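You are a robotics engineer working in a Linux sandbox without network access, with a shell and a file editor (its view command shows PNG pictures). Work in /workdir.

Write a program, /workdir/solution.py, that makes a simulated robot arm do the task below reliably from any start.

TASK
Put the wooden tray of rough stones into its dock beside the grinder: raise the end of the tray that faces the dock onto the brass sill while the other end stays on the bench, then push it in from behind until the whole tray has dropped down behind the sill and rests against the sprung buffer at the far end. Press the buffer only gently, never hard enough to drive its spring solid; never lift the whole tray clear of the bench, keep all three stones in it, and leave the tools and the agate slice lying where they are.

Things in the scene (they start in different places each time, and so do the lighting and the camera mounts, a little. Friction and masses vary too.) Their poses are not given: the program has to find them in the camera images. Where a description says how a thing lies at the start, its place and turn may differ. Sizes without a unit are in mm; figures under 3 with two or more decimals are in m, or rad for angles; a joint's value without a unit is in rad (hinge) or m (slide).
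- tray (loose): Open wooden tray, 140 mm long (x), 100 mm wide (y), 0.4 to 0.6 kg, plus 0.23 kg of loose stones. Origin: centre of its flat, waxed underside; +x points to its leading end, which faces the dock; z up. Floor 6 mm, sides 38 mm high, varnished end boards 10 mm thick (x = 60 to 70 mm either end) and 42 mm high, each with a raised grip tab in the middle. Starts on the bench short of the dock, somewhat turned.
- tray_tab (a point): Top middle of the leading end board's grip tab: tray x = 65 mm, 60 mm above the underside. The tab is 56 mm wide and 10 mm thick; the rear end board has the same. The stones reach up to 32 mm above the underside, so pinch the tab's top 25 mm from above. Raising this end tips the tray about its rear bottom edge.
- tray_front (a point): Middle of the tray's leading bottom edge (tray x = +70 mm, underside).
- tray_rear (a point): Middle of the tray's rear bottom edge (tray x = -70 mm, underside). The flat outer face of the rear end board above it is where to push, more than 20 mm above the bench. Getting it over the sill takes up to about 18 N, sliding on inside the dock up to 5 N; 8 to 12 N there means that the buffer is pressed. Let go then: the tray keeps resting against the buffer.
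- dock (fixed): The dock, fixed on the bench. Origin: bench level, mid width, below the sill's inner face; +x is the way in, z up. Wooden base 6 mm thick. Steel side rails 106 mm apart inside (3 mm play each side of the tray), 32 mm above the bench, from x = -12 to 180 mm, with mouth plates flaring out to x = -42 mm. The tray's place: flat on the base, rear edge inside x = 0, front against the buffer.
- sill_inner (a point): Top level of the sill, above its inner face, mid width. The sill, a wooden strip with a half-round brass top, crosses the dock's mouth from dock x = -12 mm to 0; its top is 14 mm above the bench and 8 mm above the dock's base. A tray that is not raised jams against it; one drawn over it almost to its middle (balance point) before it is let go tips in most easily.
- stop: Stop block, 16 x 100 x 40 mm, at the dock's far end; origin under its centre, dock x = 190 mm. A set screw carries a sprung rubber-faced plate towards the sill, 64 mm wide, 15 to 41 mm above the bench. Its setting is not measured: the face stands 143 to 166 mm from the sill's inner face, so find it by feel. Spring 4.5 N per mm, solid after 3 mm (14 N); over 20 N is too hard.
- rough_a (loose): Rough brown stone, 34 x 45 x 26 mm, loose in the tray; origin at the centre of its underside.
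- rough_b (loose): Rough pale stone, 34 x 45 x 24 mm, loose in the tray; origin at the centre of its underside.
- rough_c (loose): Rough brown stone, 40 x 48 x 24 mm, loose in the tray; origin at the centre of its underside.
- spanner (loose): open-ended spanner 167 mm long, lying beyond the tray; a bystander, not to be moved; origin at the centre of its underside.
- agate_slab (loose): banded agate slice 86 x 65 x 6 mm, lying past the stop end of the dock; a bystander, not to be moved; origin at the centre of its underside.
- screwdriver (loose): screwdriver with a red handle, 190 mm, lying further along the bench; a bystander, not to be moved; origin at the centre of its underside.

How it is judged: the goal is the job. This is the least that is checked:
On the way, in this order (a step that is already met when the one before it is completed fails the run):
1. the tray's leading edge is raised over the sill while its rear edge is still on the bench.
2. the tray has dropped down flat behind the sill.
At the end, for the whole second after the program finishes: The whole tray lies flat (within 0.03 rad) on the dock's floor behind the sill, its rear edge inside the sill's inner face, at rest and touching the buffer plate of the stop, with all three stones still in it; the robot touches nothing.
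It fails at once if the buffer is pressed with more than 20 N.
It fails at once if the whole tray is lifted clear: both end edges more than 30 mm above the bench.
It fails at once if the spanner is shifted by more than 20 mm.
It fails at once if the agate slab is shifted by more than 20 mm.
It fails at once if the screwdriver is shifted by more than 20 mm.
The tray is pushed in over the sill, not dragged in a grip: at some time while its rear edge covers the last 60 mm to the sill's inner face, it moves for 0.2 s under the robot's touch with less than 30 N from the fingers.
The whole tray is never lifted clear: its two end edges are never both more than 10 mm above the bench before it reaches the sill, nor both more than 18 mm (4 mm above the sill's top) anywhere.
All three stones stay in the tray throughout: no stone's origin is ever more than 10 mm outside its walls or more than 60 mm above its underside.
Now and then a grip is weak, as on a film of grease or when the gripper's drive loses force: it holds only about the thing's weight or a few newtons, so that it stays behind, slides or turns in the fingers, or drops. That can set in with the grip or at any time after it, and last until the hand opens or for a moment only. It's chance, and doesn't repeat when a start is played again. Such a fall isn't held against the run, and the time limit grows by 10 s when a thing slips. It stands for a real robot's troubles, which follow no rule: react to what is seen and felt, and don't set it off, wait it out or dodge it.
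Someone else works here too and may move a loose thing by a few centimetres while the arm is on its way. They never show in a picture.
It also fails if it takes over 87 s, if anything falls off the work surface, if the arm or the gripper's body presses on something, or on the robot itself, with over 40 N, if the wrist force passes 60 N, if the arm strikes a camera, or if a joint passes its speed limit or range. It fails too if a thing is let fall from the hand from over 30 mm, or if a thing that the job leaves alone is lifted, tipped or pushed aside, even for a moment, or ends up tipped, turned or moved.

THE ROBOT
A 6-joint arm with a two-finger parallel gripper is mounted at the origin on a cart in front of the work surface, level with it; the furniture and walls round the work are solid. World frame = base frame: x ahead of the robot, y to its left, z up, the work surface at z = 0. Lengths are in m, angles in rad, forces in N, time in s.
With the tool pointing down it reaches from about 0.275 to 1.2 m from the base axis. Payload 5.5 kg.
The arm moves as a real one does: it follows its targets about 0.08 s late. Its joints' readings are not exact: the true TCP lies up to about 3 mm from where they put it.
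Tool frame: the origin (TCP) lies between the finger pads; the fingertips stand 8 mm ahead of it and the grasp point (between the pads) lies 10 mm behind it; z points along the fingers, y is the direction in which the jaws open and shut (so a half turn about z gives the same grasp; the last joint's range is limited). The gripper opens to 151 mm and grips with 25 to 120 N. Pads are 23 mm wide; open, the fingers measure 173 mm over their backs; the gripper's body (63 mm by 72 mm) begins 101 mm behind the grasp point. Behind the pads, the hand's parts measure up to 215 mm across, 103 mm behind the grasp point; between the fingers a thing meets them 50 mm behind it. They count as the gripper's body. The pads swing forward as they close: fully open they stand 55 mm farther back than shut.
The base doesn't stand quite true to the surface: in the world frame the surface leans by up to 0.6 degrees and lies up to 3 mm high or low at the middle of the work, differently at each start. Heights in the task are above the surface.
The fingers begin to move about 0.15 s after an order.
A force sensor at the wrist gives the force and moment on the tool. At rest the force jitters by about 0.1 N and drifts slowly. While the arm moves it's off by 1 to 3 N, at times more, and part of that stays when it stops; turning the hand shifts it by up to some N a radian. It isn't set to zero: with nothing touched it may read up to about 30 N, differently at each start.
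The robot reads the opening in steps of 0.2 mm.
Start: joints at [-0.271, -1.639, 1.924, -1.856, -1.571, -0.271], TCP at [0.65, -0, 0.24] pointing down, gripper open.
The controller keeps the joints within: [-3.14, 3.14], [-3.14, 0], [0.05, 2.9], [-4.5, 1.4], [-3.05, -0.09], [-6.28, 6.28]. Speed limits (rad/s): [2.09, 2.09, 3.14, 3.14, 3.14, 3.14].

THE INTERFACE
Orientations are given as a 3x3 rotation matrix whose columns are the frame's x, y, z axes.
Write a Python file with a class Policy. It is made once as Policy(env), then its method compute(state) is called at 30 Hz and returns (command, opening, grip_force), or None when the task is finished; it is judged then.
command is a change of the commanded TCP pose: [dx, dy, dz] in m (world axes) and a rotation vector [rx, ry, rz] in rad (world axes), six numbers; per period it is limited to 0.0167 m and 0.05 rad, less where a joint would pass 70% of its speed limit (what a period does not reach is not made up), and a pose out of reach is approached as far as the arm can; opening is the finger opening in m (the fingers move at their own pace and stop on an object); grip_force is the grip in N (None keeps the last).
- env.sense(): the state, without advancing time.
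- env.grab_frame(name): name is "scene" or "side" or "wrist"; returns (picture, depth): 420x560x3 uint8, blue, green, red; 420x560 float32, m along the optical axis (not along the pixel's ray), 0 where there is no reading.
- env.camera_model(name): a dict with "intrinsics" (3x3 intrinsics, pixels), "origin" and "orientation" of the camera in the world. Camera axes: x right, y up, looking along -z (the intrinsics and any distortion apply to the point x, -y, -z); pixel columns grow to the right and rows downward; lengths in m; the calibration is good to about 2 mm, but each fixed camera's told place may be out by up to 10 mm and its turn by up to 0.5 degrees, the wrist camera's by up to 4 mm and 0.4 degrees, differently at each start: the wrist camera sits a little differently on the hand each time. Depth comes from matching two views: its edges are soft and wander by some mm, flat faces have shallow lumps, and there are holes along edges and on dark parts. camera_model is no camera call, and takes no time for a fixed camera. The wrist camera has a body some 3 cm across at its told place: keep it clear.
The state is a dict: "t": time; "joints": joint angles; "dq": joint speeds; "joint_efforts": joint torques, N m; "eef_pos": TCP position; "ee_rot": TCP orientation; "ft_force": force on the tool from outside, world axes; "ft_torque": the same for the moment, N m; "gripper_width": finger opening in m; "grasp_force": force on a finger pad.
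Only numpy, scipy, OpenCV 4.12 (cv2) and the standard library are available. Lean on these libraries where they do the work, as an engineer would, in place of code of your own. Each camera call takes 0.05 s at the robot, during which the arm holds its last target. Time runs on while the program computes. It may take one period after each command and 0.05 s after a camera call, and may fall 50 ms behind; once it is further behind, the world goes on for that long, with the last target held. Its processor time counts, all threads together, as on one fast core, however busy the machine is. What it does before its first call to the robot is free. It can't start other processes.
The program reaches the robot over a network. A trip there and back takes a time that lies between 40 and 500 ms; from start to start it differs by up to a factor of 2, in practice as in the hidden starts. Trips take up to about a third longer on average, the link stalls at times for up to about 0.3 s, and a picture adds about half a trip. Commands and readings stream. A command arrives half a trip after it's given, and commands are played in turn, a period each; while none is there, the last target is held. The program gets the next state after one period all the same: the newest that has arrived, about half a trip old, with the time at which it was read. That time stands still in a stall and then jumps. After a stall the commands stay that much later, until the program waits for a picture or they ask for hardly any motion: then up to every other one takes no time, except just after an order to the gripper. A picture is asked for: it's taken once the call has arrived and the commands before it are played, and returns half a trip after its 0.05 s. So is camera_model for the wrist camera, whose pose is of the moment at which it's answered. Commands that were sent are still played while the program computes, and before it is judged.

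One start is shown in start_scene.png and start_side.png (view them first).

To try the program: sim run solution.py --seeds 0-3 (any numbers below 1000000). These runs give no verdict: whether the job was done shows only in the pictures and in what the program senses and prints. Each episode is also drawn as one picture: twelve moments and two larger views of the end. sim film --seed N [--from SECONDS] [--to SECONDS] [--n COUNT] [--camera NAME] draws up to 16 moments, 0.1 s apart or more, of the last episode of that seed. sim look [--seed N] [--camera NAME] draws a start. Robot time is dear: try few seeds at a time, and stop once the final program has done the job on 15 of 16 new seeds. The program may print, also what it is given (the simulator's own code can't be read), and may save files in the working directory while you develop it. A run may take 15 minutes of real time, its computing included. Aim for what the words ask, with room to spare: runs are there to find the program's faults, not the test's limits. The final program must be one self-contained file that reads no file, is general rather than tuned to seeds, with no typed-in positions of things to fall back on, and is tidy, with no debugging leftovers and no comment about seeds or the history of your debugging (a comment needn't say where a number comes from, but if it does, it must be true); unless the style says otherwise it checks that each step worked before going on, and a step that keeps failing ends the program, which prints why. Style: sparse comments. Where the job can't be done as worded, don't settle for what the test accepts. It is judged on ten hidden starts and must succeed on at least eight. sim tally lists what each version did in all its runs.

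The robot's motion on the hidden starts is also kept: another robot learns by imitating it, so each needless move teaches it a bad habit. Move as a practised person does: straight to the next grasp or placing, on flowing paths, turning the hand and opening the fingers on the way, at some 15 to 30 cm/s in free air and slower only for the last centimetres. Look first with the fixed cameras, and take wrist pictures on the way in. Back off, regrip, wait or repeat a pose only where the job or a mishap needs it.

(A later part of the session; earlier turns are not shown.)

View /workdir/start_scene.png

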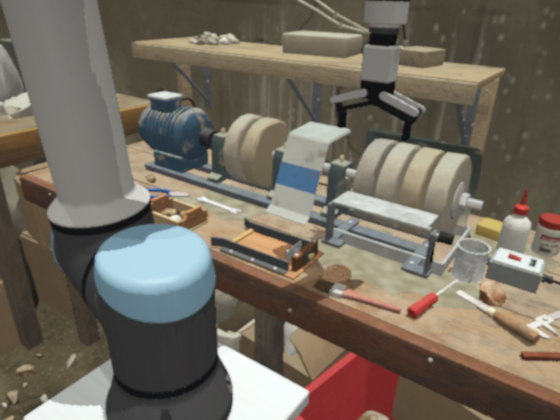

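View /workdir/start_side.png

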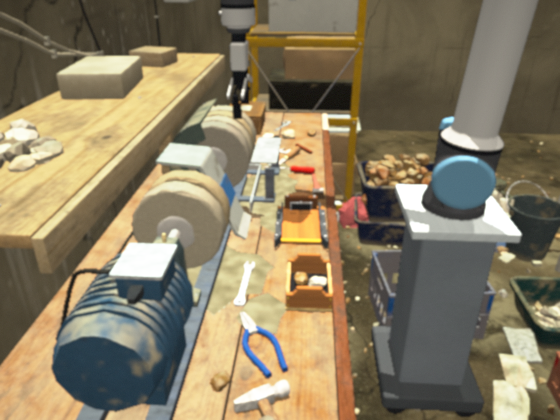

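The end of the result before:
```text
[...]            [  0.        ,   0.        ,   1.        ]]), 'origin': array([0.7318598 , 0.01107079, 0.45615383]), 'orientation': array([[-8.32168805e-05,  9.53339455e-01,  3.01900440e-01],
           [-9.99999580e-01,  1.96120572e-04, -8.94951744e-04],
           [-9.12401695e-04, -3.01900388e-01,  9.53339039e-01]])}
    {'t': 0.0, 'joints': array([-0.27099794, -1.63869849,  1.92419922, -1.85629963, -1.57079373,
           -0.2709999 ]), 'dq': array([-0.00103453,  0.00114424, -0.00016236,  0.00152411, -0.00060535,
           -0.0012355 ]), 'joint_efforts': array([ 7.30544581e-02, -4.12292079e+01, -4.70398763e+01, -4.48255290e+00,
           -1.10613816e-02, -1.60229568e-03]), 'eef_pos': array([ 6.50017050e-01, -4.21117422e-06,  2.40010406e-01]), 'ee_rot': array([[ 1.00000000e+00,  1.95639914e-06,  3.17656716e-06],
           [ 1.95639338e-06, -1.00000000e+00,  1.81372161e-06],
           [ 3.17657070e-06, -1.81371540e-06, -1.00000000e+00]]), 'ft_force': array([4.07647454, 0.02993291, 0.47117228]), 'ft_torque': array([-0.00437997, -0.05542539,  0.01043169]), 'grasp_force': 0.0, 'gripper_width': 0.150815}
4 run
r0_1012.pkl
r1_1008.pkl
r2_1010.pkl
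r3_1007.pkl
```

```bash
cd /workdir; cat > viz.py <<'E'
import numpy as np, cv2, pickle, glob
def cloud(dep,cam):
    K=cam['intrinsics'];v,u=np.indices(dep.shape)
    p=np.stack([(u-K[0,2])/K[0,0]*dep,-(v-K[1,2])/K[1,1]*dep,-dep],-1)
    return p@cam['orientation'].T+cam['origin']
def top(img,dep,cam,x0=.2,x1=.85,y0=-.3,y1=.6,res=.001,zmax=.08,r=2):
    P=cloud(dep,cam)[dep>0];C=img[dep>0]
    H,W=int((x1-x0)/res),int((y1-y0)/res)
    a=np.zeros((H,W,3),np.uint8);h=a.copy()
    col=cv2.applyColorMap(np.clip((P[:,2]+.01)/(zmax+.01)*255,0,255).astype(np.uint8)[:,None],cv2.COLORMAP_TURBO)[:,0]
    m=(P[:,0]>x0)&(P[:,0]<x1)&(P[:,1]>y0)&(P[:,1]<y1)&(P[:,2]>-.03)&(P[:,2]<.4)
    for i in np.flatnonzero(m)[np.argsort(P[m,2])]:
        c=(int((y1-P[i,1])/res),int((x1-P[i,0])/res))
        cv2.circle(a,c,r,C[i].tolist(),-1);cv2.circle(h,c,r,col[i].tolist(),-1)
    return a,h
if __name__=='__main__':
    d=pickle.load(open(glob.glob('d/r1*')[0],'rb'))
    cv2.imwrite('m.png',np.vstack([np.hstack(top(*d[n])) for n in ('scene','side','wrist')]))
    cv2.imwrite('m2.png',np.hstack([cv2.resize(d['side'][0][170:330,220:380],None,fx=5,fy=5,interpolation=cv2.INTER_CUBIC),cv2.resize(d['scene'][0][160:320,140:340],None,fx=5,fy=5,interpolation=cv2.INTER_CUBIC)]))
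E
python3 viz.py
```

View /workdir/m.png

View /workdir/m2.png

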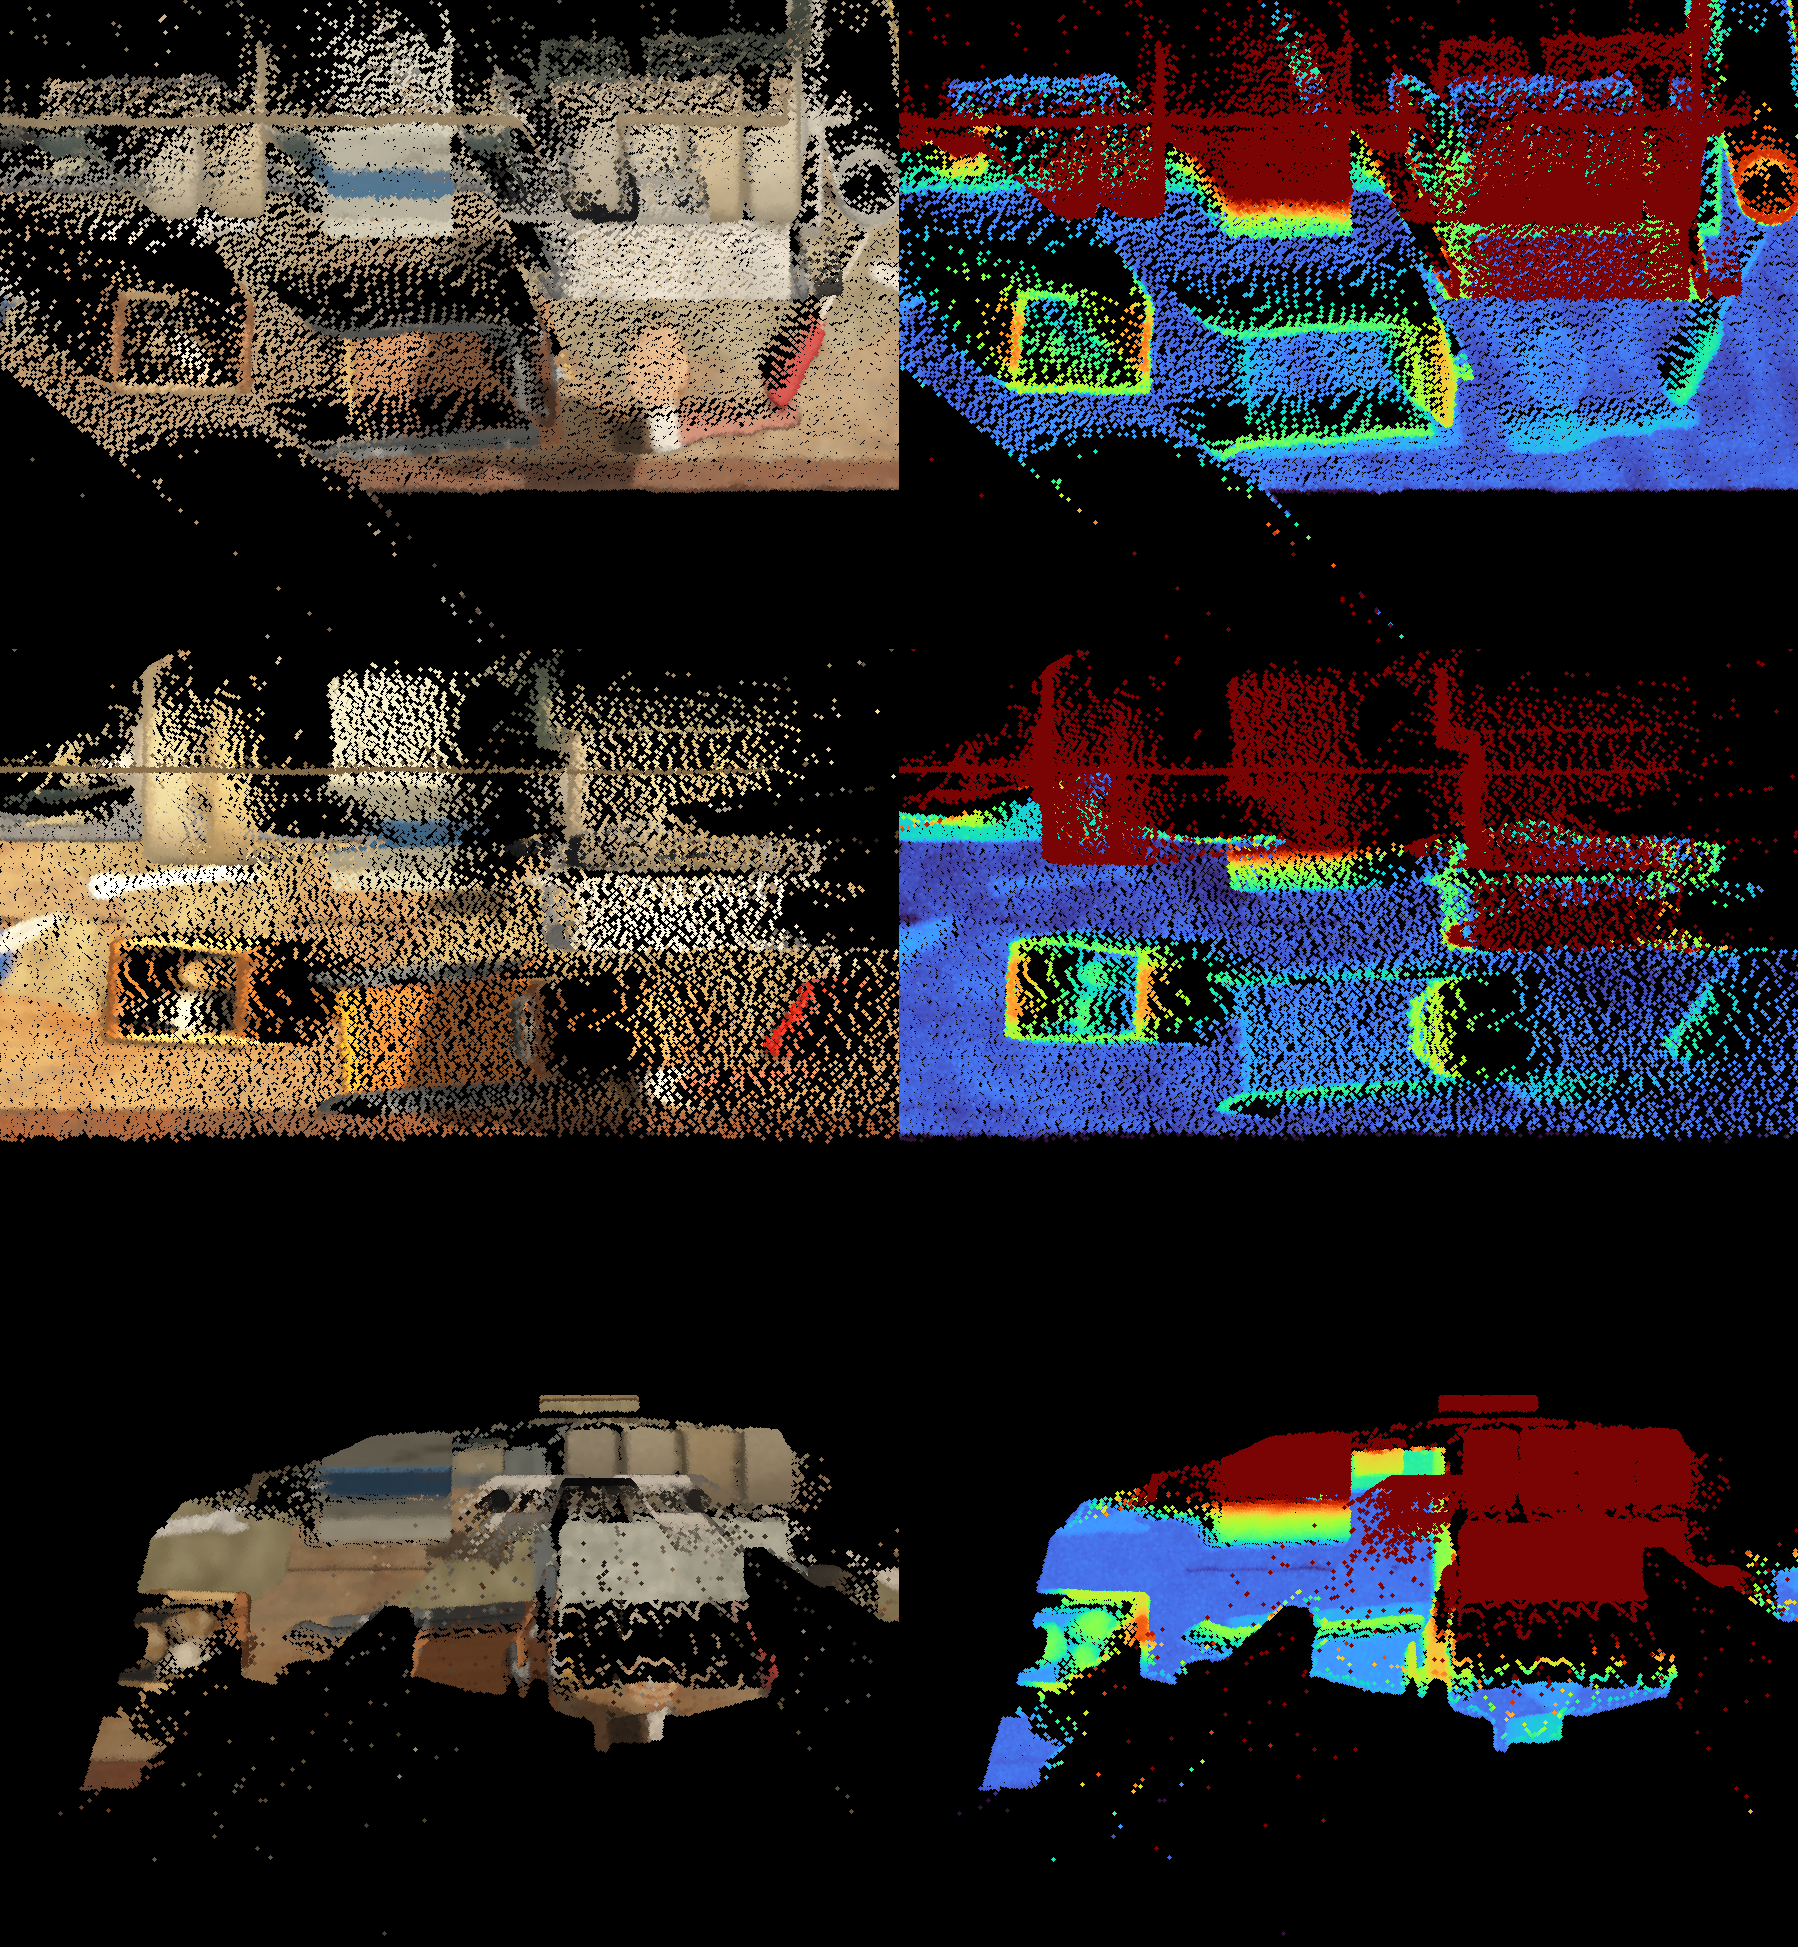

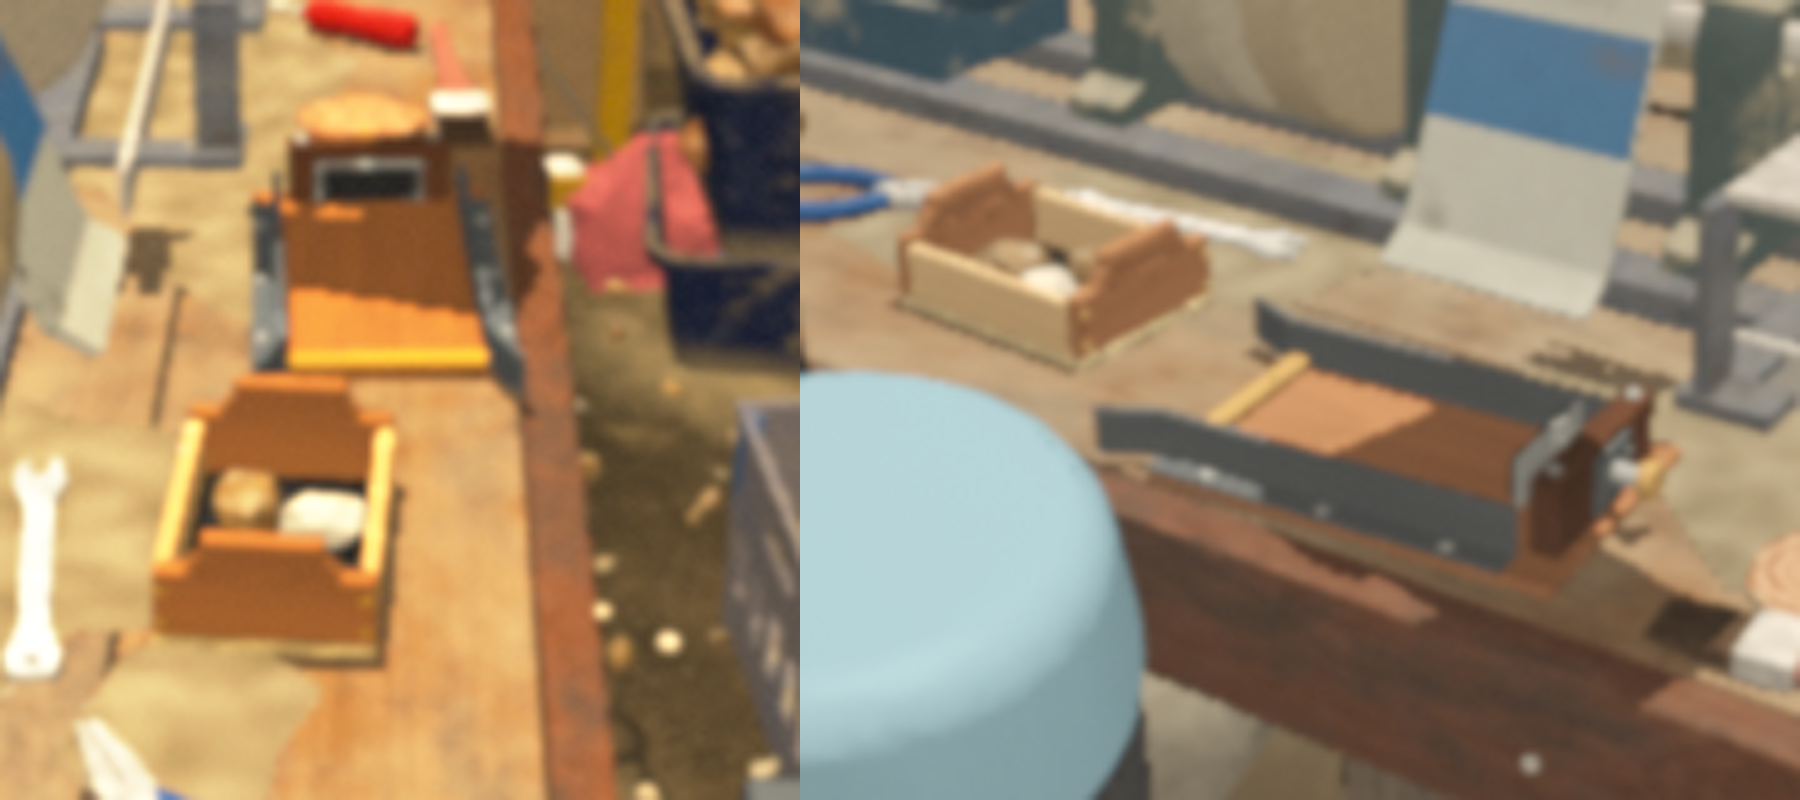

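```bash
cd /workdir; cat > per.py <<'E'
import cv2
import numpy as np
from scipy.optimize import least_squares
from scipy.spatial.transform import Rotation

def box(x, y, z, yaw=0.0):
    lim = np.array([x, y, z], float) / 1000
    return lim.mean(1), np.abs(lim[:, 1] - lim[:, 0]) / 2, yaw

def mirrored(*parts):
    return [(c * [1, s, 1], h, s * a) for c, h, a in parts for s in (1, -1)]

TRAY = [box((-70, 70), (-50, 50), (0, 6)),
        *mirrored(box((-70, 70), (43, 50), (0, 38))),
        box((60, 70), (-50, 50), (0, 42)), box((-70, -60), (-50, 50), (0, 42)),
        box((60, 70), (-28, 28), (0, 60)), box((-70, -60), (-28, 28), (0, 60))]
DOCK = [box((0, 198), (-56, 56), (0, 6)), box((-12, 0), (-53, 53), (0, 13)),
        *mirrored(box((-12, 180), (53, 56), (0, 32)), box((-43, -11), (59, 62), (0, 32), -0.38)),
        box((182, 198), (-50, 50), (0, 46))]

def rot(yaw, pitch=0.0):
    return Rotation.from_euler("ZY", [yaw, -pitch]).as_matrix()

def distance(parts, p):
    best = np.full(len(p), np.inf)
    for centre, half, yaw in parts:
        q = np.abs((p - centre) @ rot(yaw) if yaw else p - centre) - half
        best = np.minimum(best, np.linalg.norm(np.maximum(q, 0), axis=1) + np.minimum(q.max(1), 0))
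    return best

def cloud(depth, K, origin, R):
    v, u = np.nonzero(depth > 0)
    d = depth[v, u]
    return np.column_stack([(u - K[0, 2]) / K[0, 0] * d, (K[1, 2] - v) / K[1, 1] * d, -d]) @ R.T + origin

def bench_plane(p):
    p = p[(np.abs(p[:, 2]) < 0.025)][::5]
    A = np.column_stack([p[:, :2], np.ones(len(p))])
    c = np.array([0, 0, np.median(p[:, 2])])
    for tol in (0.01, 0.005, 0.003, 0.002, 0.002):
        m = np.abs(A @ c - p[:, 2]) < tol
        c = np.linalg.lstsq(A[m], p[m, 2], rcond=None)[0]
    return c

CELL = 0.004
LEVELS = np.array([0.001, 0.034, 0.055, 0.075])
BANDS = np.array([-0.006, 0.004, 0.012, 0.022, 0.046, 0.066, 0.12])
def search(parts, p, yaws, centre, reach):
    lo = p[:, :2].min(0) - reach
    ij = ((p[:, :2] - lo) / CELL).round().astype(int)
    shape = ij.max(0) + int(reach / CELL) + 1
    edges=np.array([-0.006,0.010,0.022,0.048,0.12])
    band = np.digitize(p[:, 2], edges) - 1
    ok = (band >= 0) & (band < 4)
    grid = np.zeros((*shape, 4), np.float32)
    grid[ij[ok, 0], ij[ok, 1], band[ok]] = 1
    n = int(reach / CELL)
    xy = np.stack(np.meshgrid(*[np.arange(-n, n + 1) * CELL] * 2, indexing="ij"), -1).reshape(-1, 2) + centre
    dist = [distance(parts, np.column_stack([xy, np.full(len(xy), z)])) for z in (0.003, 0.018, 0.030, 0.057)]
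    near = dist[0] < 0.025
    w = [np.where(dist[2] < 0.003, -0.5, 0.15)] + [np.where(d < 0.006, g, -0.5) for d, g in zip(dist[1:], (0.5, 1, 1))]
    w = (np.stack(w, -1) * near[:, None]).reshape(2 * n + 1, 2 * n + 1, 4).astype(np.float32)
    res = []
    for yaw in yaws:
        t = cv2.warpAffine(w, cv2.getRotationMatrix2D((n, n), np.degrees(yaw), 1), w.shape[:2])
        s = cv2.matchTemplate(grid, t, cv2.TM_CCORR)
        i = np.unravel_index(s.argmax(), s.shape)
        res.append((s[i], *(lo + (np.array(i) + n) * CELL - rot(yaw)[:2, :2] @ centre), yaw))
    return np.array(sorted(res, reverse=True))
E
cat > t1.py <<'E'
from per import *
import pickle,glob,time
np.set_printoptions(precision=3,suppress=True,linewidth=150)
for f in sorted(glob.glob('d/r*')):
    d=pickle.load(open(f,'rb'));ps=[]
    for n in ('scene','side'):
        c=d[n][2];p=cloud(d[n][1],c['intrinsics'],c['origin'],c['orientation'])
        p=p[(p[:,0]>.28)&(p[:,0]<.8)&(abs(p[:,1])<.7)&(p[:,2]>-.03)&(p[:,2]<.13)]
        pl=bench_plane(p);p[:,2]-=p[:,:2]@pl[:2]+pl[2];ps.append(p);print(pl,pl@[.5,.25,1])
    p=np.vstack(ps);t=time.time()
    print(search(TRAY,p,np.radians(np.arange(-180,0,6)),np.zeros(2),.11)[[0,1,2,6,10]],time.time()-t)
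    print(search(DOCK,p,np.radians(np.arange(-180,180,6)),np.array([.08,0]),.16)[[0,1,2,3,4,6,10]],time.time()-t)
E
python3 t1.py
```

```text
[ 0.008  0.016 -0.004] 0.0033654635326304224
[ 0.012  0.006 -0.017] -0.00971189488474004
[[335.528   0.493   0.434  -1.361]
 [334.963   0.493   0.438  -1.466]
 [308.062   0.493   0.438  -1.257]
 [179.127   0.493   0.438  -1.047]
 [129.557   0.501  -0.158  -0.419]] 0.5830788612365723
[[365.8     0.463   0.288  -1.571]
 [296.466   0.471   0.288  -1.676]
 [255.39    0.455   0.292  -1.466]
 [254.206   0.39   -0.369   1.152]
 [233.748   0.375  -0.361   1.047]
 [226.826   0.447  -0.383   1.466]
 [211.09    0.467  -0.087   1.676]] 1.6026146411895752
[0.001 0.006 0.001] 0.002668812887896438
[-0.011 -0.004  0.006] -7.187079521609862e-05
[[426.9     0.51    0.418  -1.571]
 [413.429   0.51    0.418  -1.676]
 [357.339   0.51    0.418  -1.466]
 [174.636   0.514   0.422  -1.257]
 [126.961   0.602   0.662  -3.037]] 0.6098132133483887
[[482.204   0.46    0.248  -1.466]
 [460.3     0.464   0.248  -1.571]
 [281.003   0.473   0.12    1.676]
 [243.072   0.452   0.246  -1.361]
 [238.847   0.481   0.248  -1.676]
 [208.167   0.365  -0.282  -0.733]
 [205.48    0.355  -0.292  -0.524]] 1.765695571899414
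[ 0.017  0.001 -0.014] -0.005384424660809552
[ 0.017 -0.007  0.   ] 0.006601507660385467
[[373.41    0.508   0.41   -1.78 ]
 [371.681   0.508   0.41   -1.676]
 [316.847   0.508   0.41   -1.885]
 [151.734   0.512   0.414  -1.361]
 [142.623   0.512   0.158  -2.932]] 0.6180751323699951
[[456.45    0.51    0.28   -1.571]
 [288.1     0.402   0.112   1.571]
 [279.402   0.502   0.28   -1.466]
 [259.856   0.515   0.276  -1.676]
 [245.573   0.45   -0.399   1.466]
 [230.902   0.515   0.161   1.676]
 [221.071   0.379  -0.262  -0.733]] 1.5968685150146484
[0.    0.014 0.006] 0.009191826062599297
[-0.004  0.007 -0.004] -0.004334894545340163
[[457.85    0.497   0.438  -1.571]
 [399.659   0.497   0.438  -1.466]
 [398.797   0.497   0.438  -1.676]
 [185.338   0.501   0.438  -1.257]
 [129.601   0.489   0.438  -1.99 ]] 0.6184558868408203
[[370.6     0.527   0.296  -1.571]
 [367.739   0.519   0.296  -1.466]
 [254.9     0.523   0.184   1.571]
 [242.163   0.527   0.188   1.676]
 [234.71    0.395  -0.365   1.152]
 [229.883   0.372  -0.349   0.942]
 [213.923   0.362  -0.285  -0.628]] 1.662402629852295
```

```bash
cd /workdir; cat > ex.py <<'E'
import numpy as np, pickle, os
from scipy.spatial.transform import Rotation as Ro
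D=np.diag([1.,-1,-1])
class Policy:
    def __init__(s, env):
        s.env=env; s.g=s.run(); s.o=.151; s.out=[]
    def compute(s, st):
        s.st=st
        c=next(s.g,None)
        return None if c is None else (c,s.o,25)
    def go(s,p,R,T):
        p0,R0=s.p,s.R; n=int(T*30); rv=Ro.from_matrix(R@R0.T).as_rotvec(); a=0
        for i in range(1,n+1):
            u=i/n;b=u**3*(10-15*u+6*u*u)
            yield np.r_[(p-p0)*(b-a),rv*(b-a)];a=b
            print(round(s.st['t'],2),s.st['gripper_width'],s.st['eef_pos'].round(4),s.st['ft_force'].round(1)) if i%6==0 else 0
        s.p,s.R=np.array(p),R
    def shot(s,names=('wrist',)):
        o={}
        for n in names:
            t=s.env.sense()['t']
            f=s.env.grab_frame(n); st=s.env.sense(); o[n]=(*f,s.env.camera_model(n)); o['st']=st
            print('shot',t,st['t'],st['eef_pos'],s.p,s.env.sense()['eef_pos'])
        s.out.append(o)
    def run(s):
        s.p,s.R=s.st['eef_pos'].copy(),s.st['ee_rot'].copy()
        s.o=.044
        yield from s.go(np.array([.47,.28,.20]),D,1.8); s.shot()
        yield from s.go(np.array([.505,.35,.13]),D,1.); s.shot()
        yield from s.go(np.array([.505,.35,.09]),D,.7); s.shot(('wrist','scene','side'))
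        s.o=0
        yield from s.go(np.array([.46,.30,.13]),D,1.2); s.shot(('wrist','scene','side'))
        pickle.dump(s.out,open('/workdir/d/ex.pkl','wb'))
E
sim run ex.py --seeds 1; cat > t2.py <<'E'
from viz import *
o=pickle.load(open('d/ex.pkl','rb'))
rows=[]
for d in o:
    a,h=top(*d['wrist'],x0=.37,x1=.58,y0=.03,y1=.52,res=.0005,r=2)
    rows.append(np.hstack([d['wrist'][0],h[:420]]))
cv2.imwrite('m.png',np.vstack(rows))
cv2.imwrite('m2.png',np.hstack([cv2.resize(d['scene'][0][60:280,120:300],None,fx=4,fy=4,interpolation=cv2.INTER_CUBIC) for d in o[2:]]))
E
python3 t2.py
```

View /workdir/m.png

View /workdir/m2.png

```text
seed 1: ran (8.91 s)
  peaks (forces smoothed over 0.04 s; joint_speed as a share of its limit): {'wrist_N': 1.12, 'joint_speed': 0.25}
  printed:
    0.12 0.150815 [ 0.65 -0.    0.24] [ 1.3 -8.2 -3.8]
    0.33 0.141701 [0.6488 0.0019 0.2397] [ 1.8 -8.6 -3.5]
    0.53 0.11132099999999999 [0.6399 0.0158 0.2377] [ 1.8 -8.4 -3.3]
    0.72 0.075082 [0.6198 0.0471 0.2333] [ 2.2 -9.  -4.9]
    0.93 0.044267999999999995 [0.5869 0.0984 0.226 ] [ 0.9 -8.4 -4.6]
    1.12 0.044051 [0.55   0.1559 0.2178] [ 0.9 -8.1 -4. ]
    1.32 0.044051 [0.5163 0.2082 0.2104] [ 1.1 -7.8 -2.8]
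    1.52 0.044051 [0.4883 0.2515 0.2041] [ 1.  -7.3 -3.6]
    1.73 0.044051 [0.4738 0.2741 0.2008] [ 0.5 -7.5 -3.9]
    shot 1.725 2.025 [0.46996729 0.2800339  0.19999618] [0.47 0.28 0.2 ] [0.46999183 0.2800084  0.19999971]
    2.38 0.044051 [0.47 0.28 0.2 ] [ 1.4 -8.2 -3.6]
    2.56 0.044051 [0.4713 0.2823 0.1978] [ 1.1 -8.4 -3.4]
    2.77 0.044051 [0.4789 0.2975 0.1826] [ 1.1 -7.6 -2.9]
    2.98 0.044051 [0.4911 0.322  0.1581] [ 0.7 -8.  -4. ]
    3.17 0.044051 [0.5013 0.3428 0.137 ] [ 1.8 -7.8 -4.4]
    shot 3.175 3.4667 [0.50494478 0.35000619 0.12989326] [0.505 0.35  0.13 ] [0.50499423 0.35000739 0.12998465]
    3.82 0.044051 [0.505 0.35  0.13 ] [ 1.4 -7.9 -3.7]
    4.02 0.044051 [0.5052 0.3501 0.1265] [ 1.1 -7.9 -3.1]
    4.21 0.044051 [0.5051 0.35   0.1097] [ 1.6 -8.4 -3.9]
    shot 4.325 4.6083 [0.50492685 0.34996668 0.0898974 ] [0.505 0.35  0.09 ] [0.50499724 0.34999951 0.08999109]
    shot 4.7667 5.0417 [0.50499514 0.35000034 0.0899996 ] [0.505 0.35  0.09 ] [0.50499514 0.35000034 0.0899996 ]
    shot 5.0417 5.325 [0.50499917 0.34999671 0.09000052] [0.505 0.35  0.09 ] [0.50499917 0.34999671 0.09000052]
    5.53 0.044051 [0.505 0.35  0.09 ] [ 1.3 -8.2 -3.6]
    5.72 0.029729 [0.5039 0.3488 0.0909] [ 1.6 -7.6 -4.1]
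    5.92 0.000434 [0.4978 0.342  0.0963] [ 1.2 -7.3 -4.2]
    6.12 0.0 [0.4857 0.3285 0.1071] [ 1.5 -7.6 -3.9]
    6.33 0.0 [0.4717 0.313  0.1197] [ 0.8 -8.3 -4. ]
    6.53 0.0 [0.4627 0.303  0.1277] [ 1.3 -8.6 -3.4]
    shot 6.525 6.825 [0.46001206 0.29999246 0.13003736] [0.46 0.3  0.13] [0.45999966 0.30000061 0.13000769]
    shot 6.975 7.25 [0.45999918 0.29999842 0.12999917] [0.46 0.3  0.13] [0.45999918 0.29999842 0.12999917]
    shot 7.25 7.5333 [0.45999972 0.29999786 0.12999859] [0.46 0.3  0.13] [0.45999972 0.29999786 0.12999859]
seed 1 drawn, picture: /workdir/pics/film_5_1.png
1 run
Traceback (most recent call last):
  File "/workdir/t2.py", line 6, in <module>
    rows.append(np.hstack([d['wrist'][0],h[:420]]))
                ~~~~~~~~~^^^^^^^^^^^^^^^^^^^^^^^^^
ValueError: all the input array dimensions except for the concatenation axis must match exactly, but along dimension 0, the array at index 0 has size 420 and the array at index 1 has size 419
```

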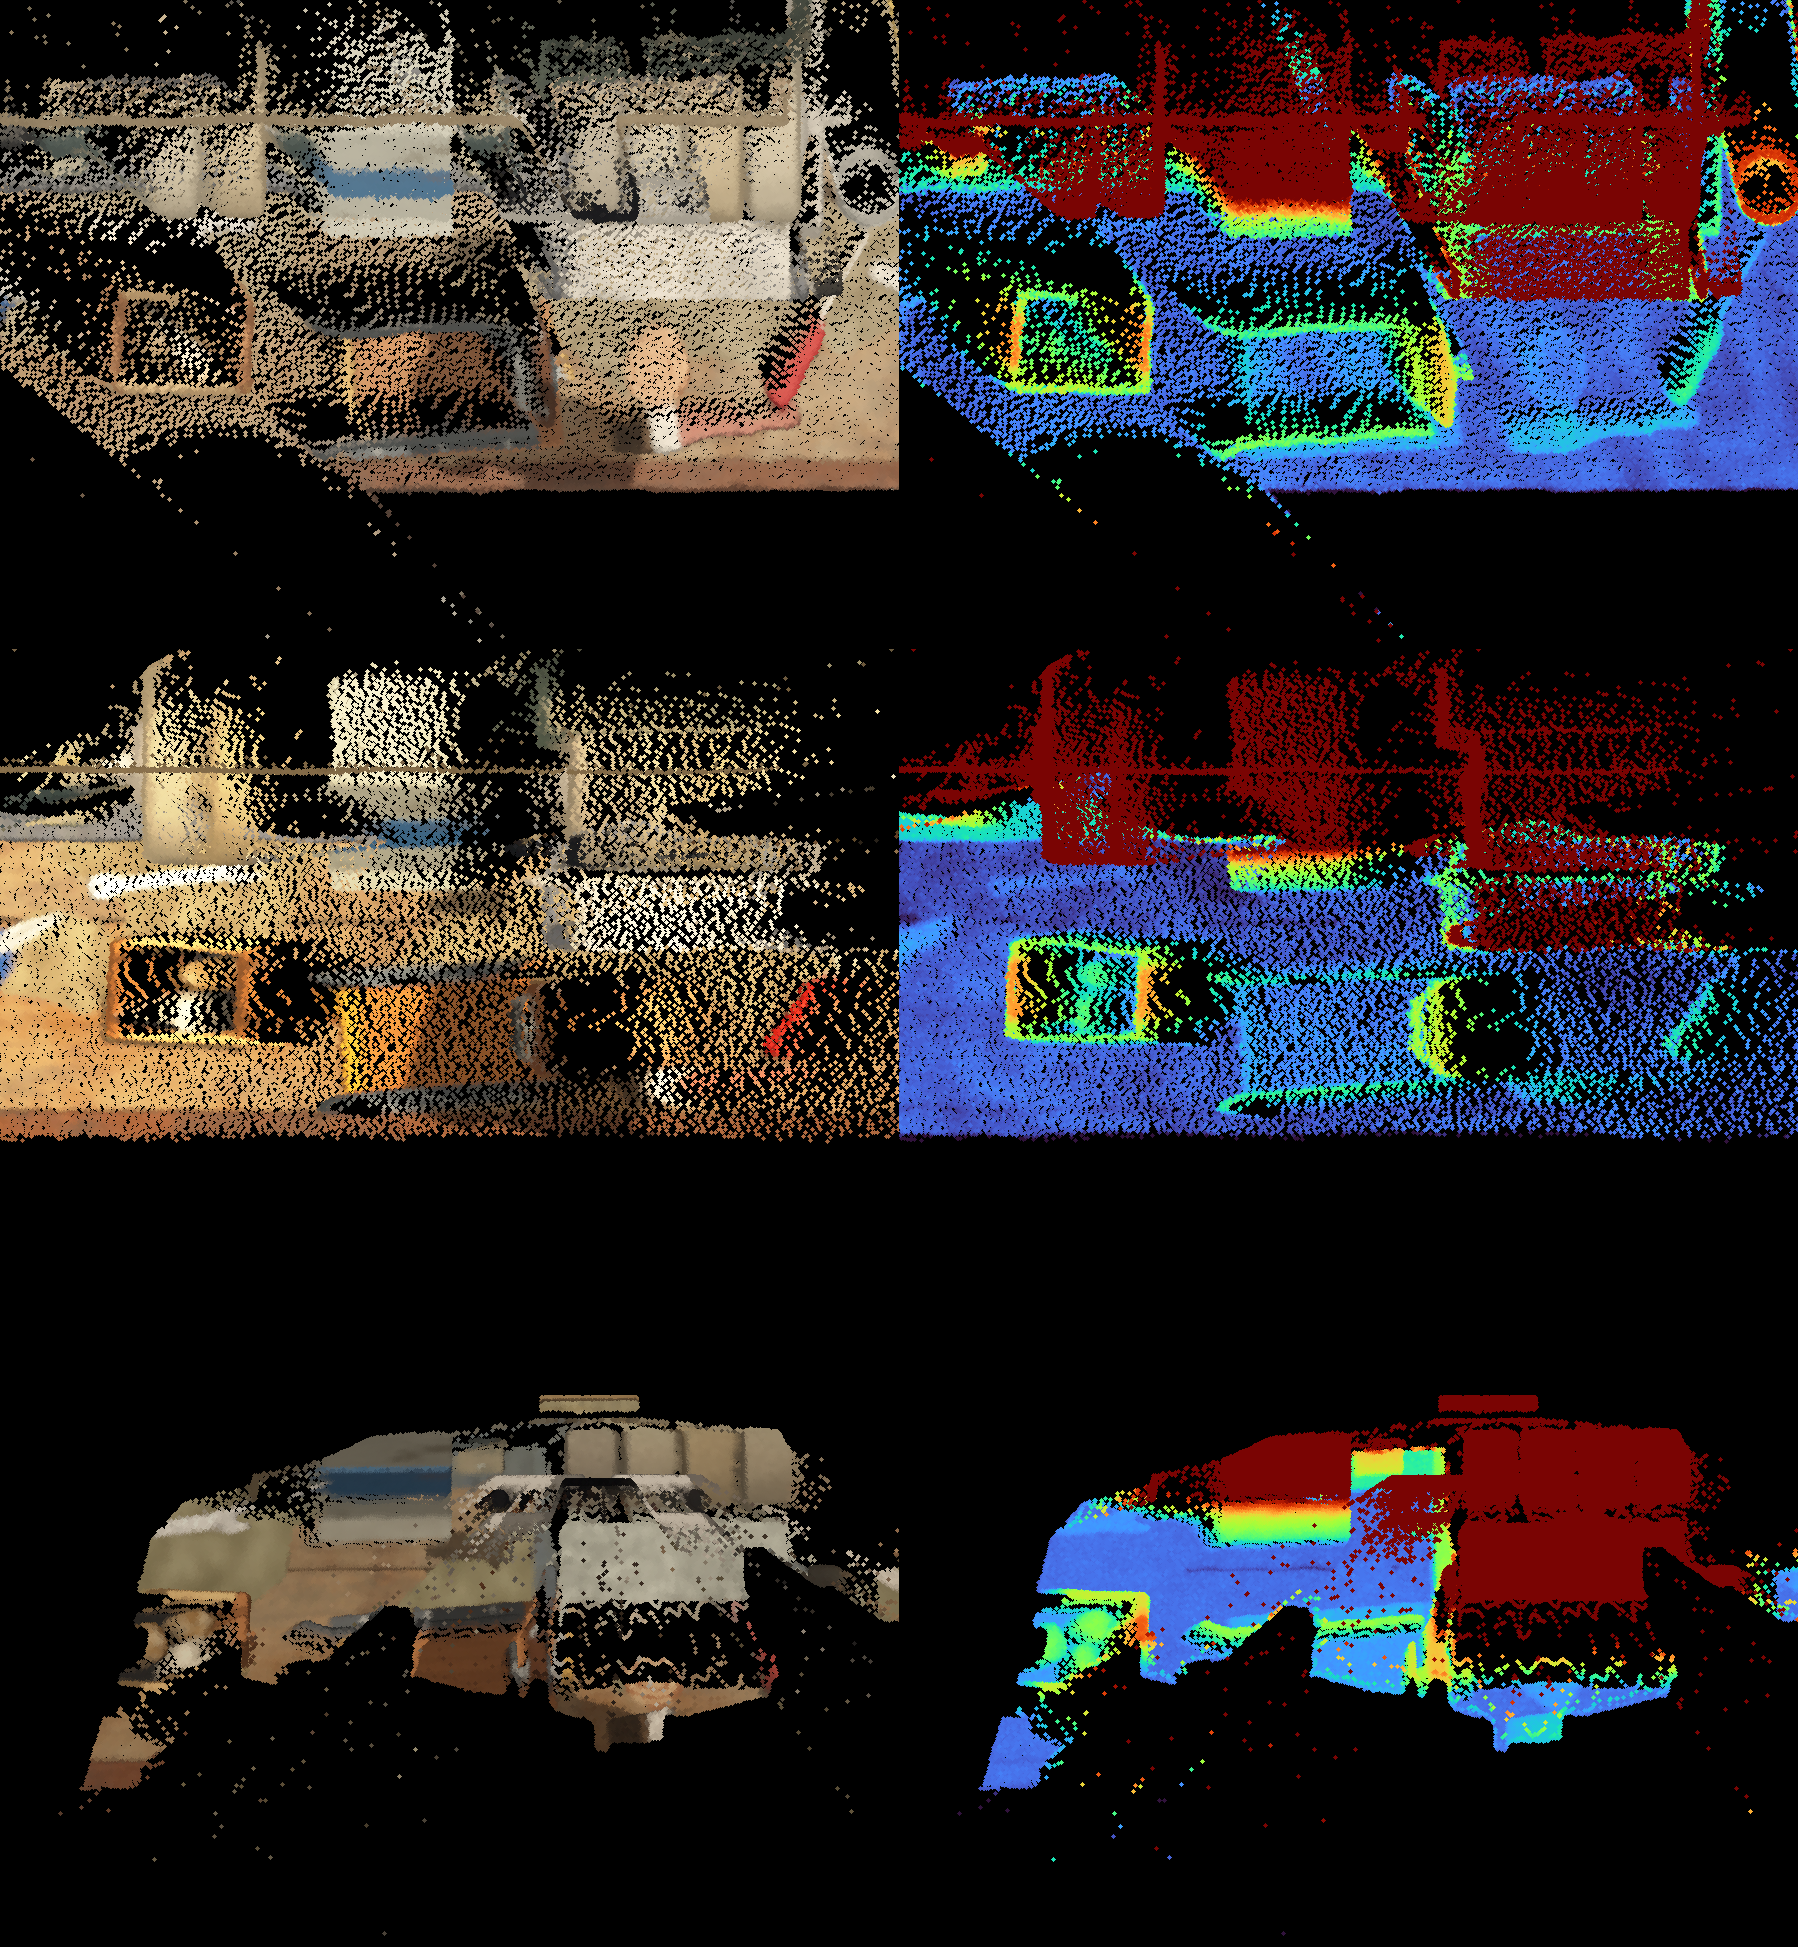

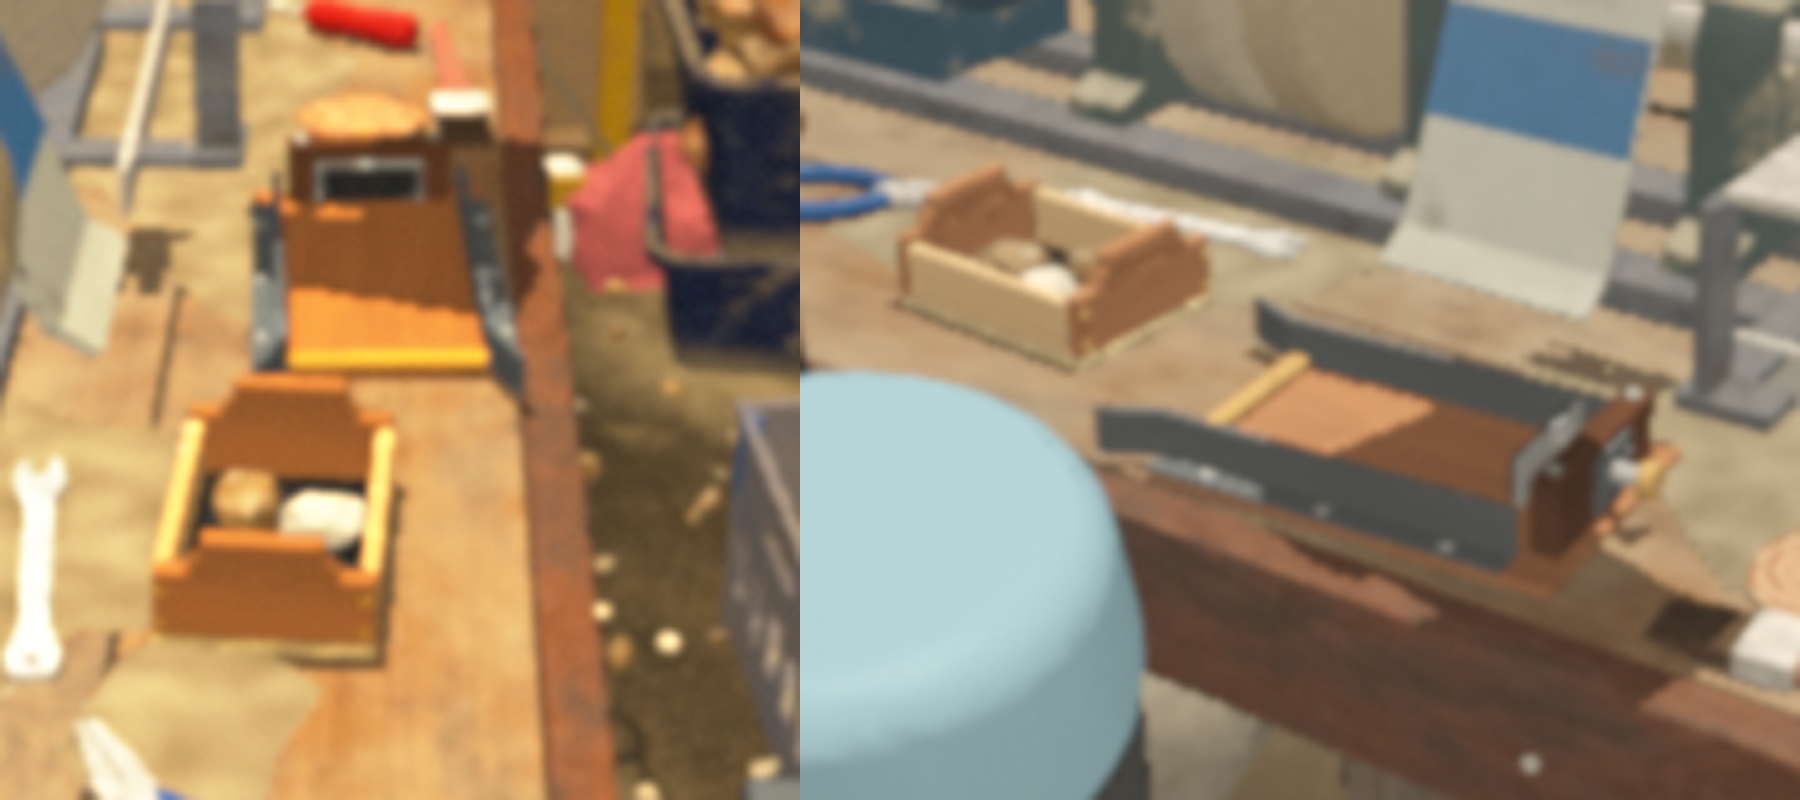

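```bash
cd /workdir; sed -i 's/x1=.58/x1=.585/' t2.py; python3 t2.py
```

View /workdir/m.png

View /workdir/m2.png

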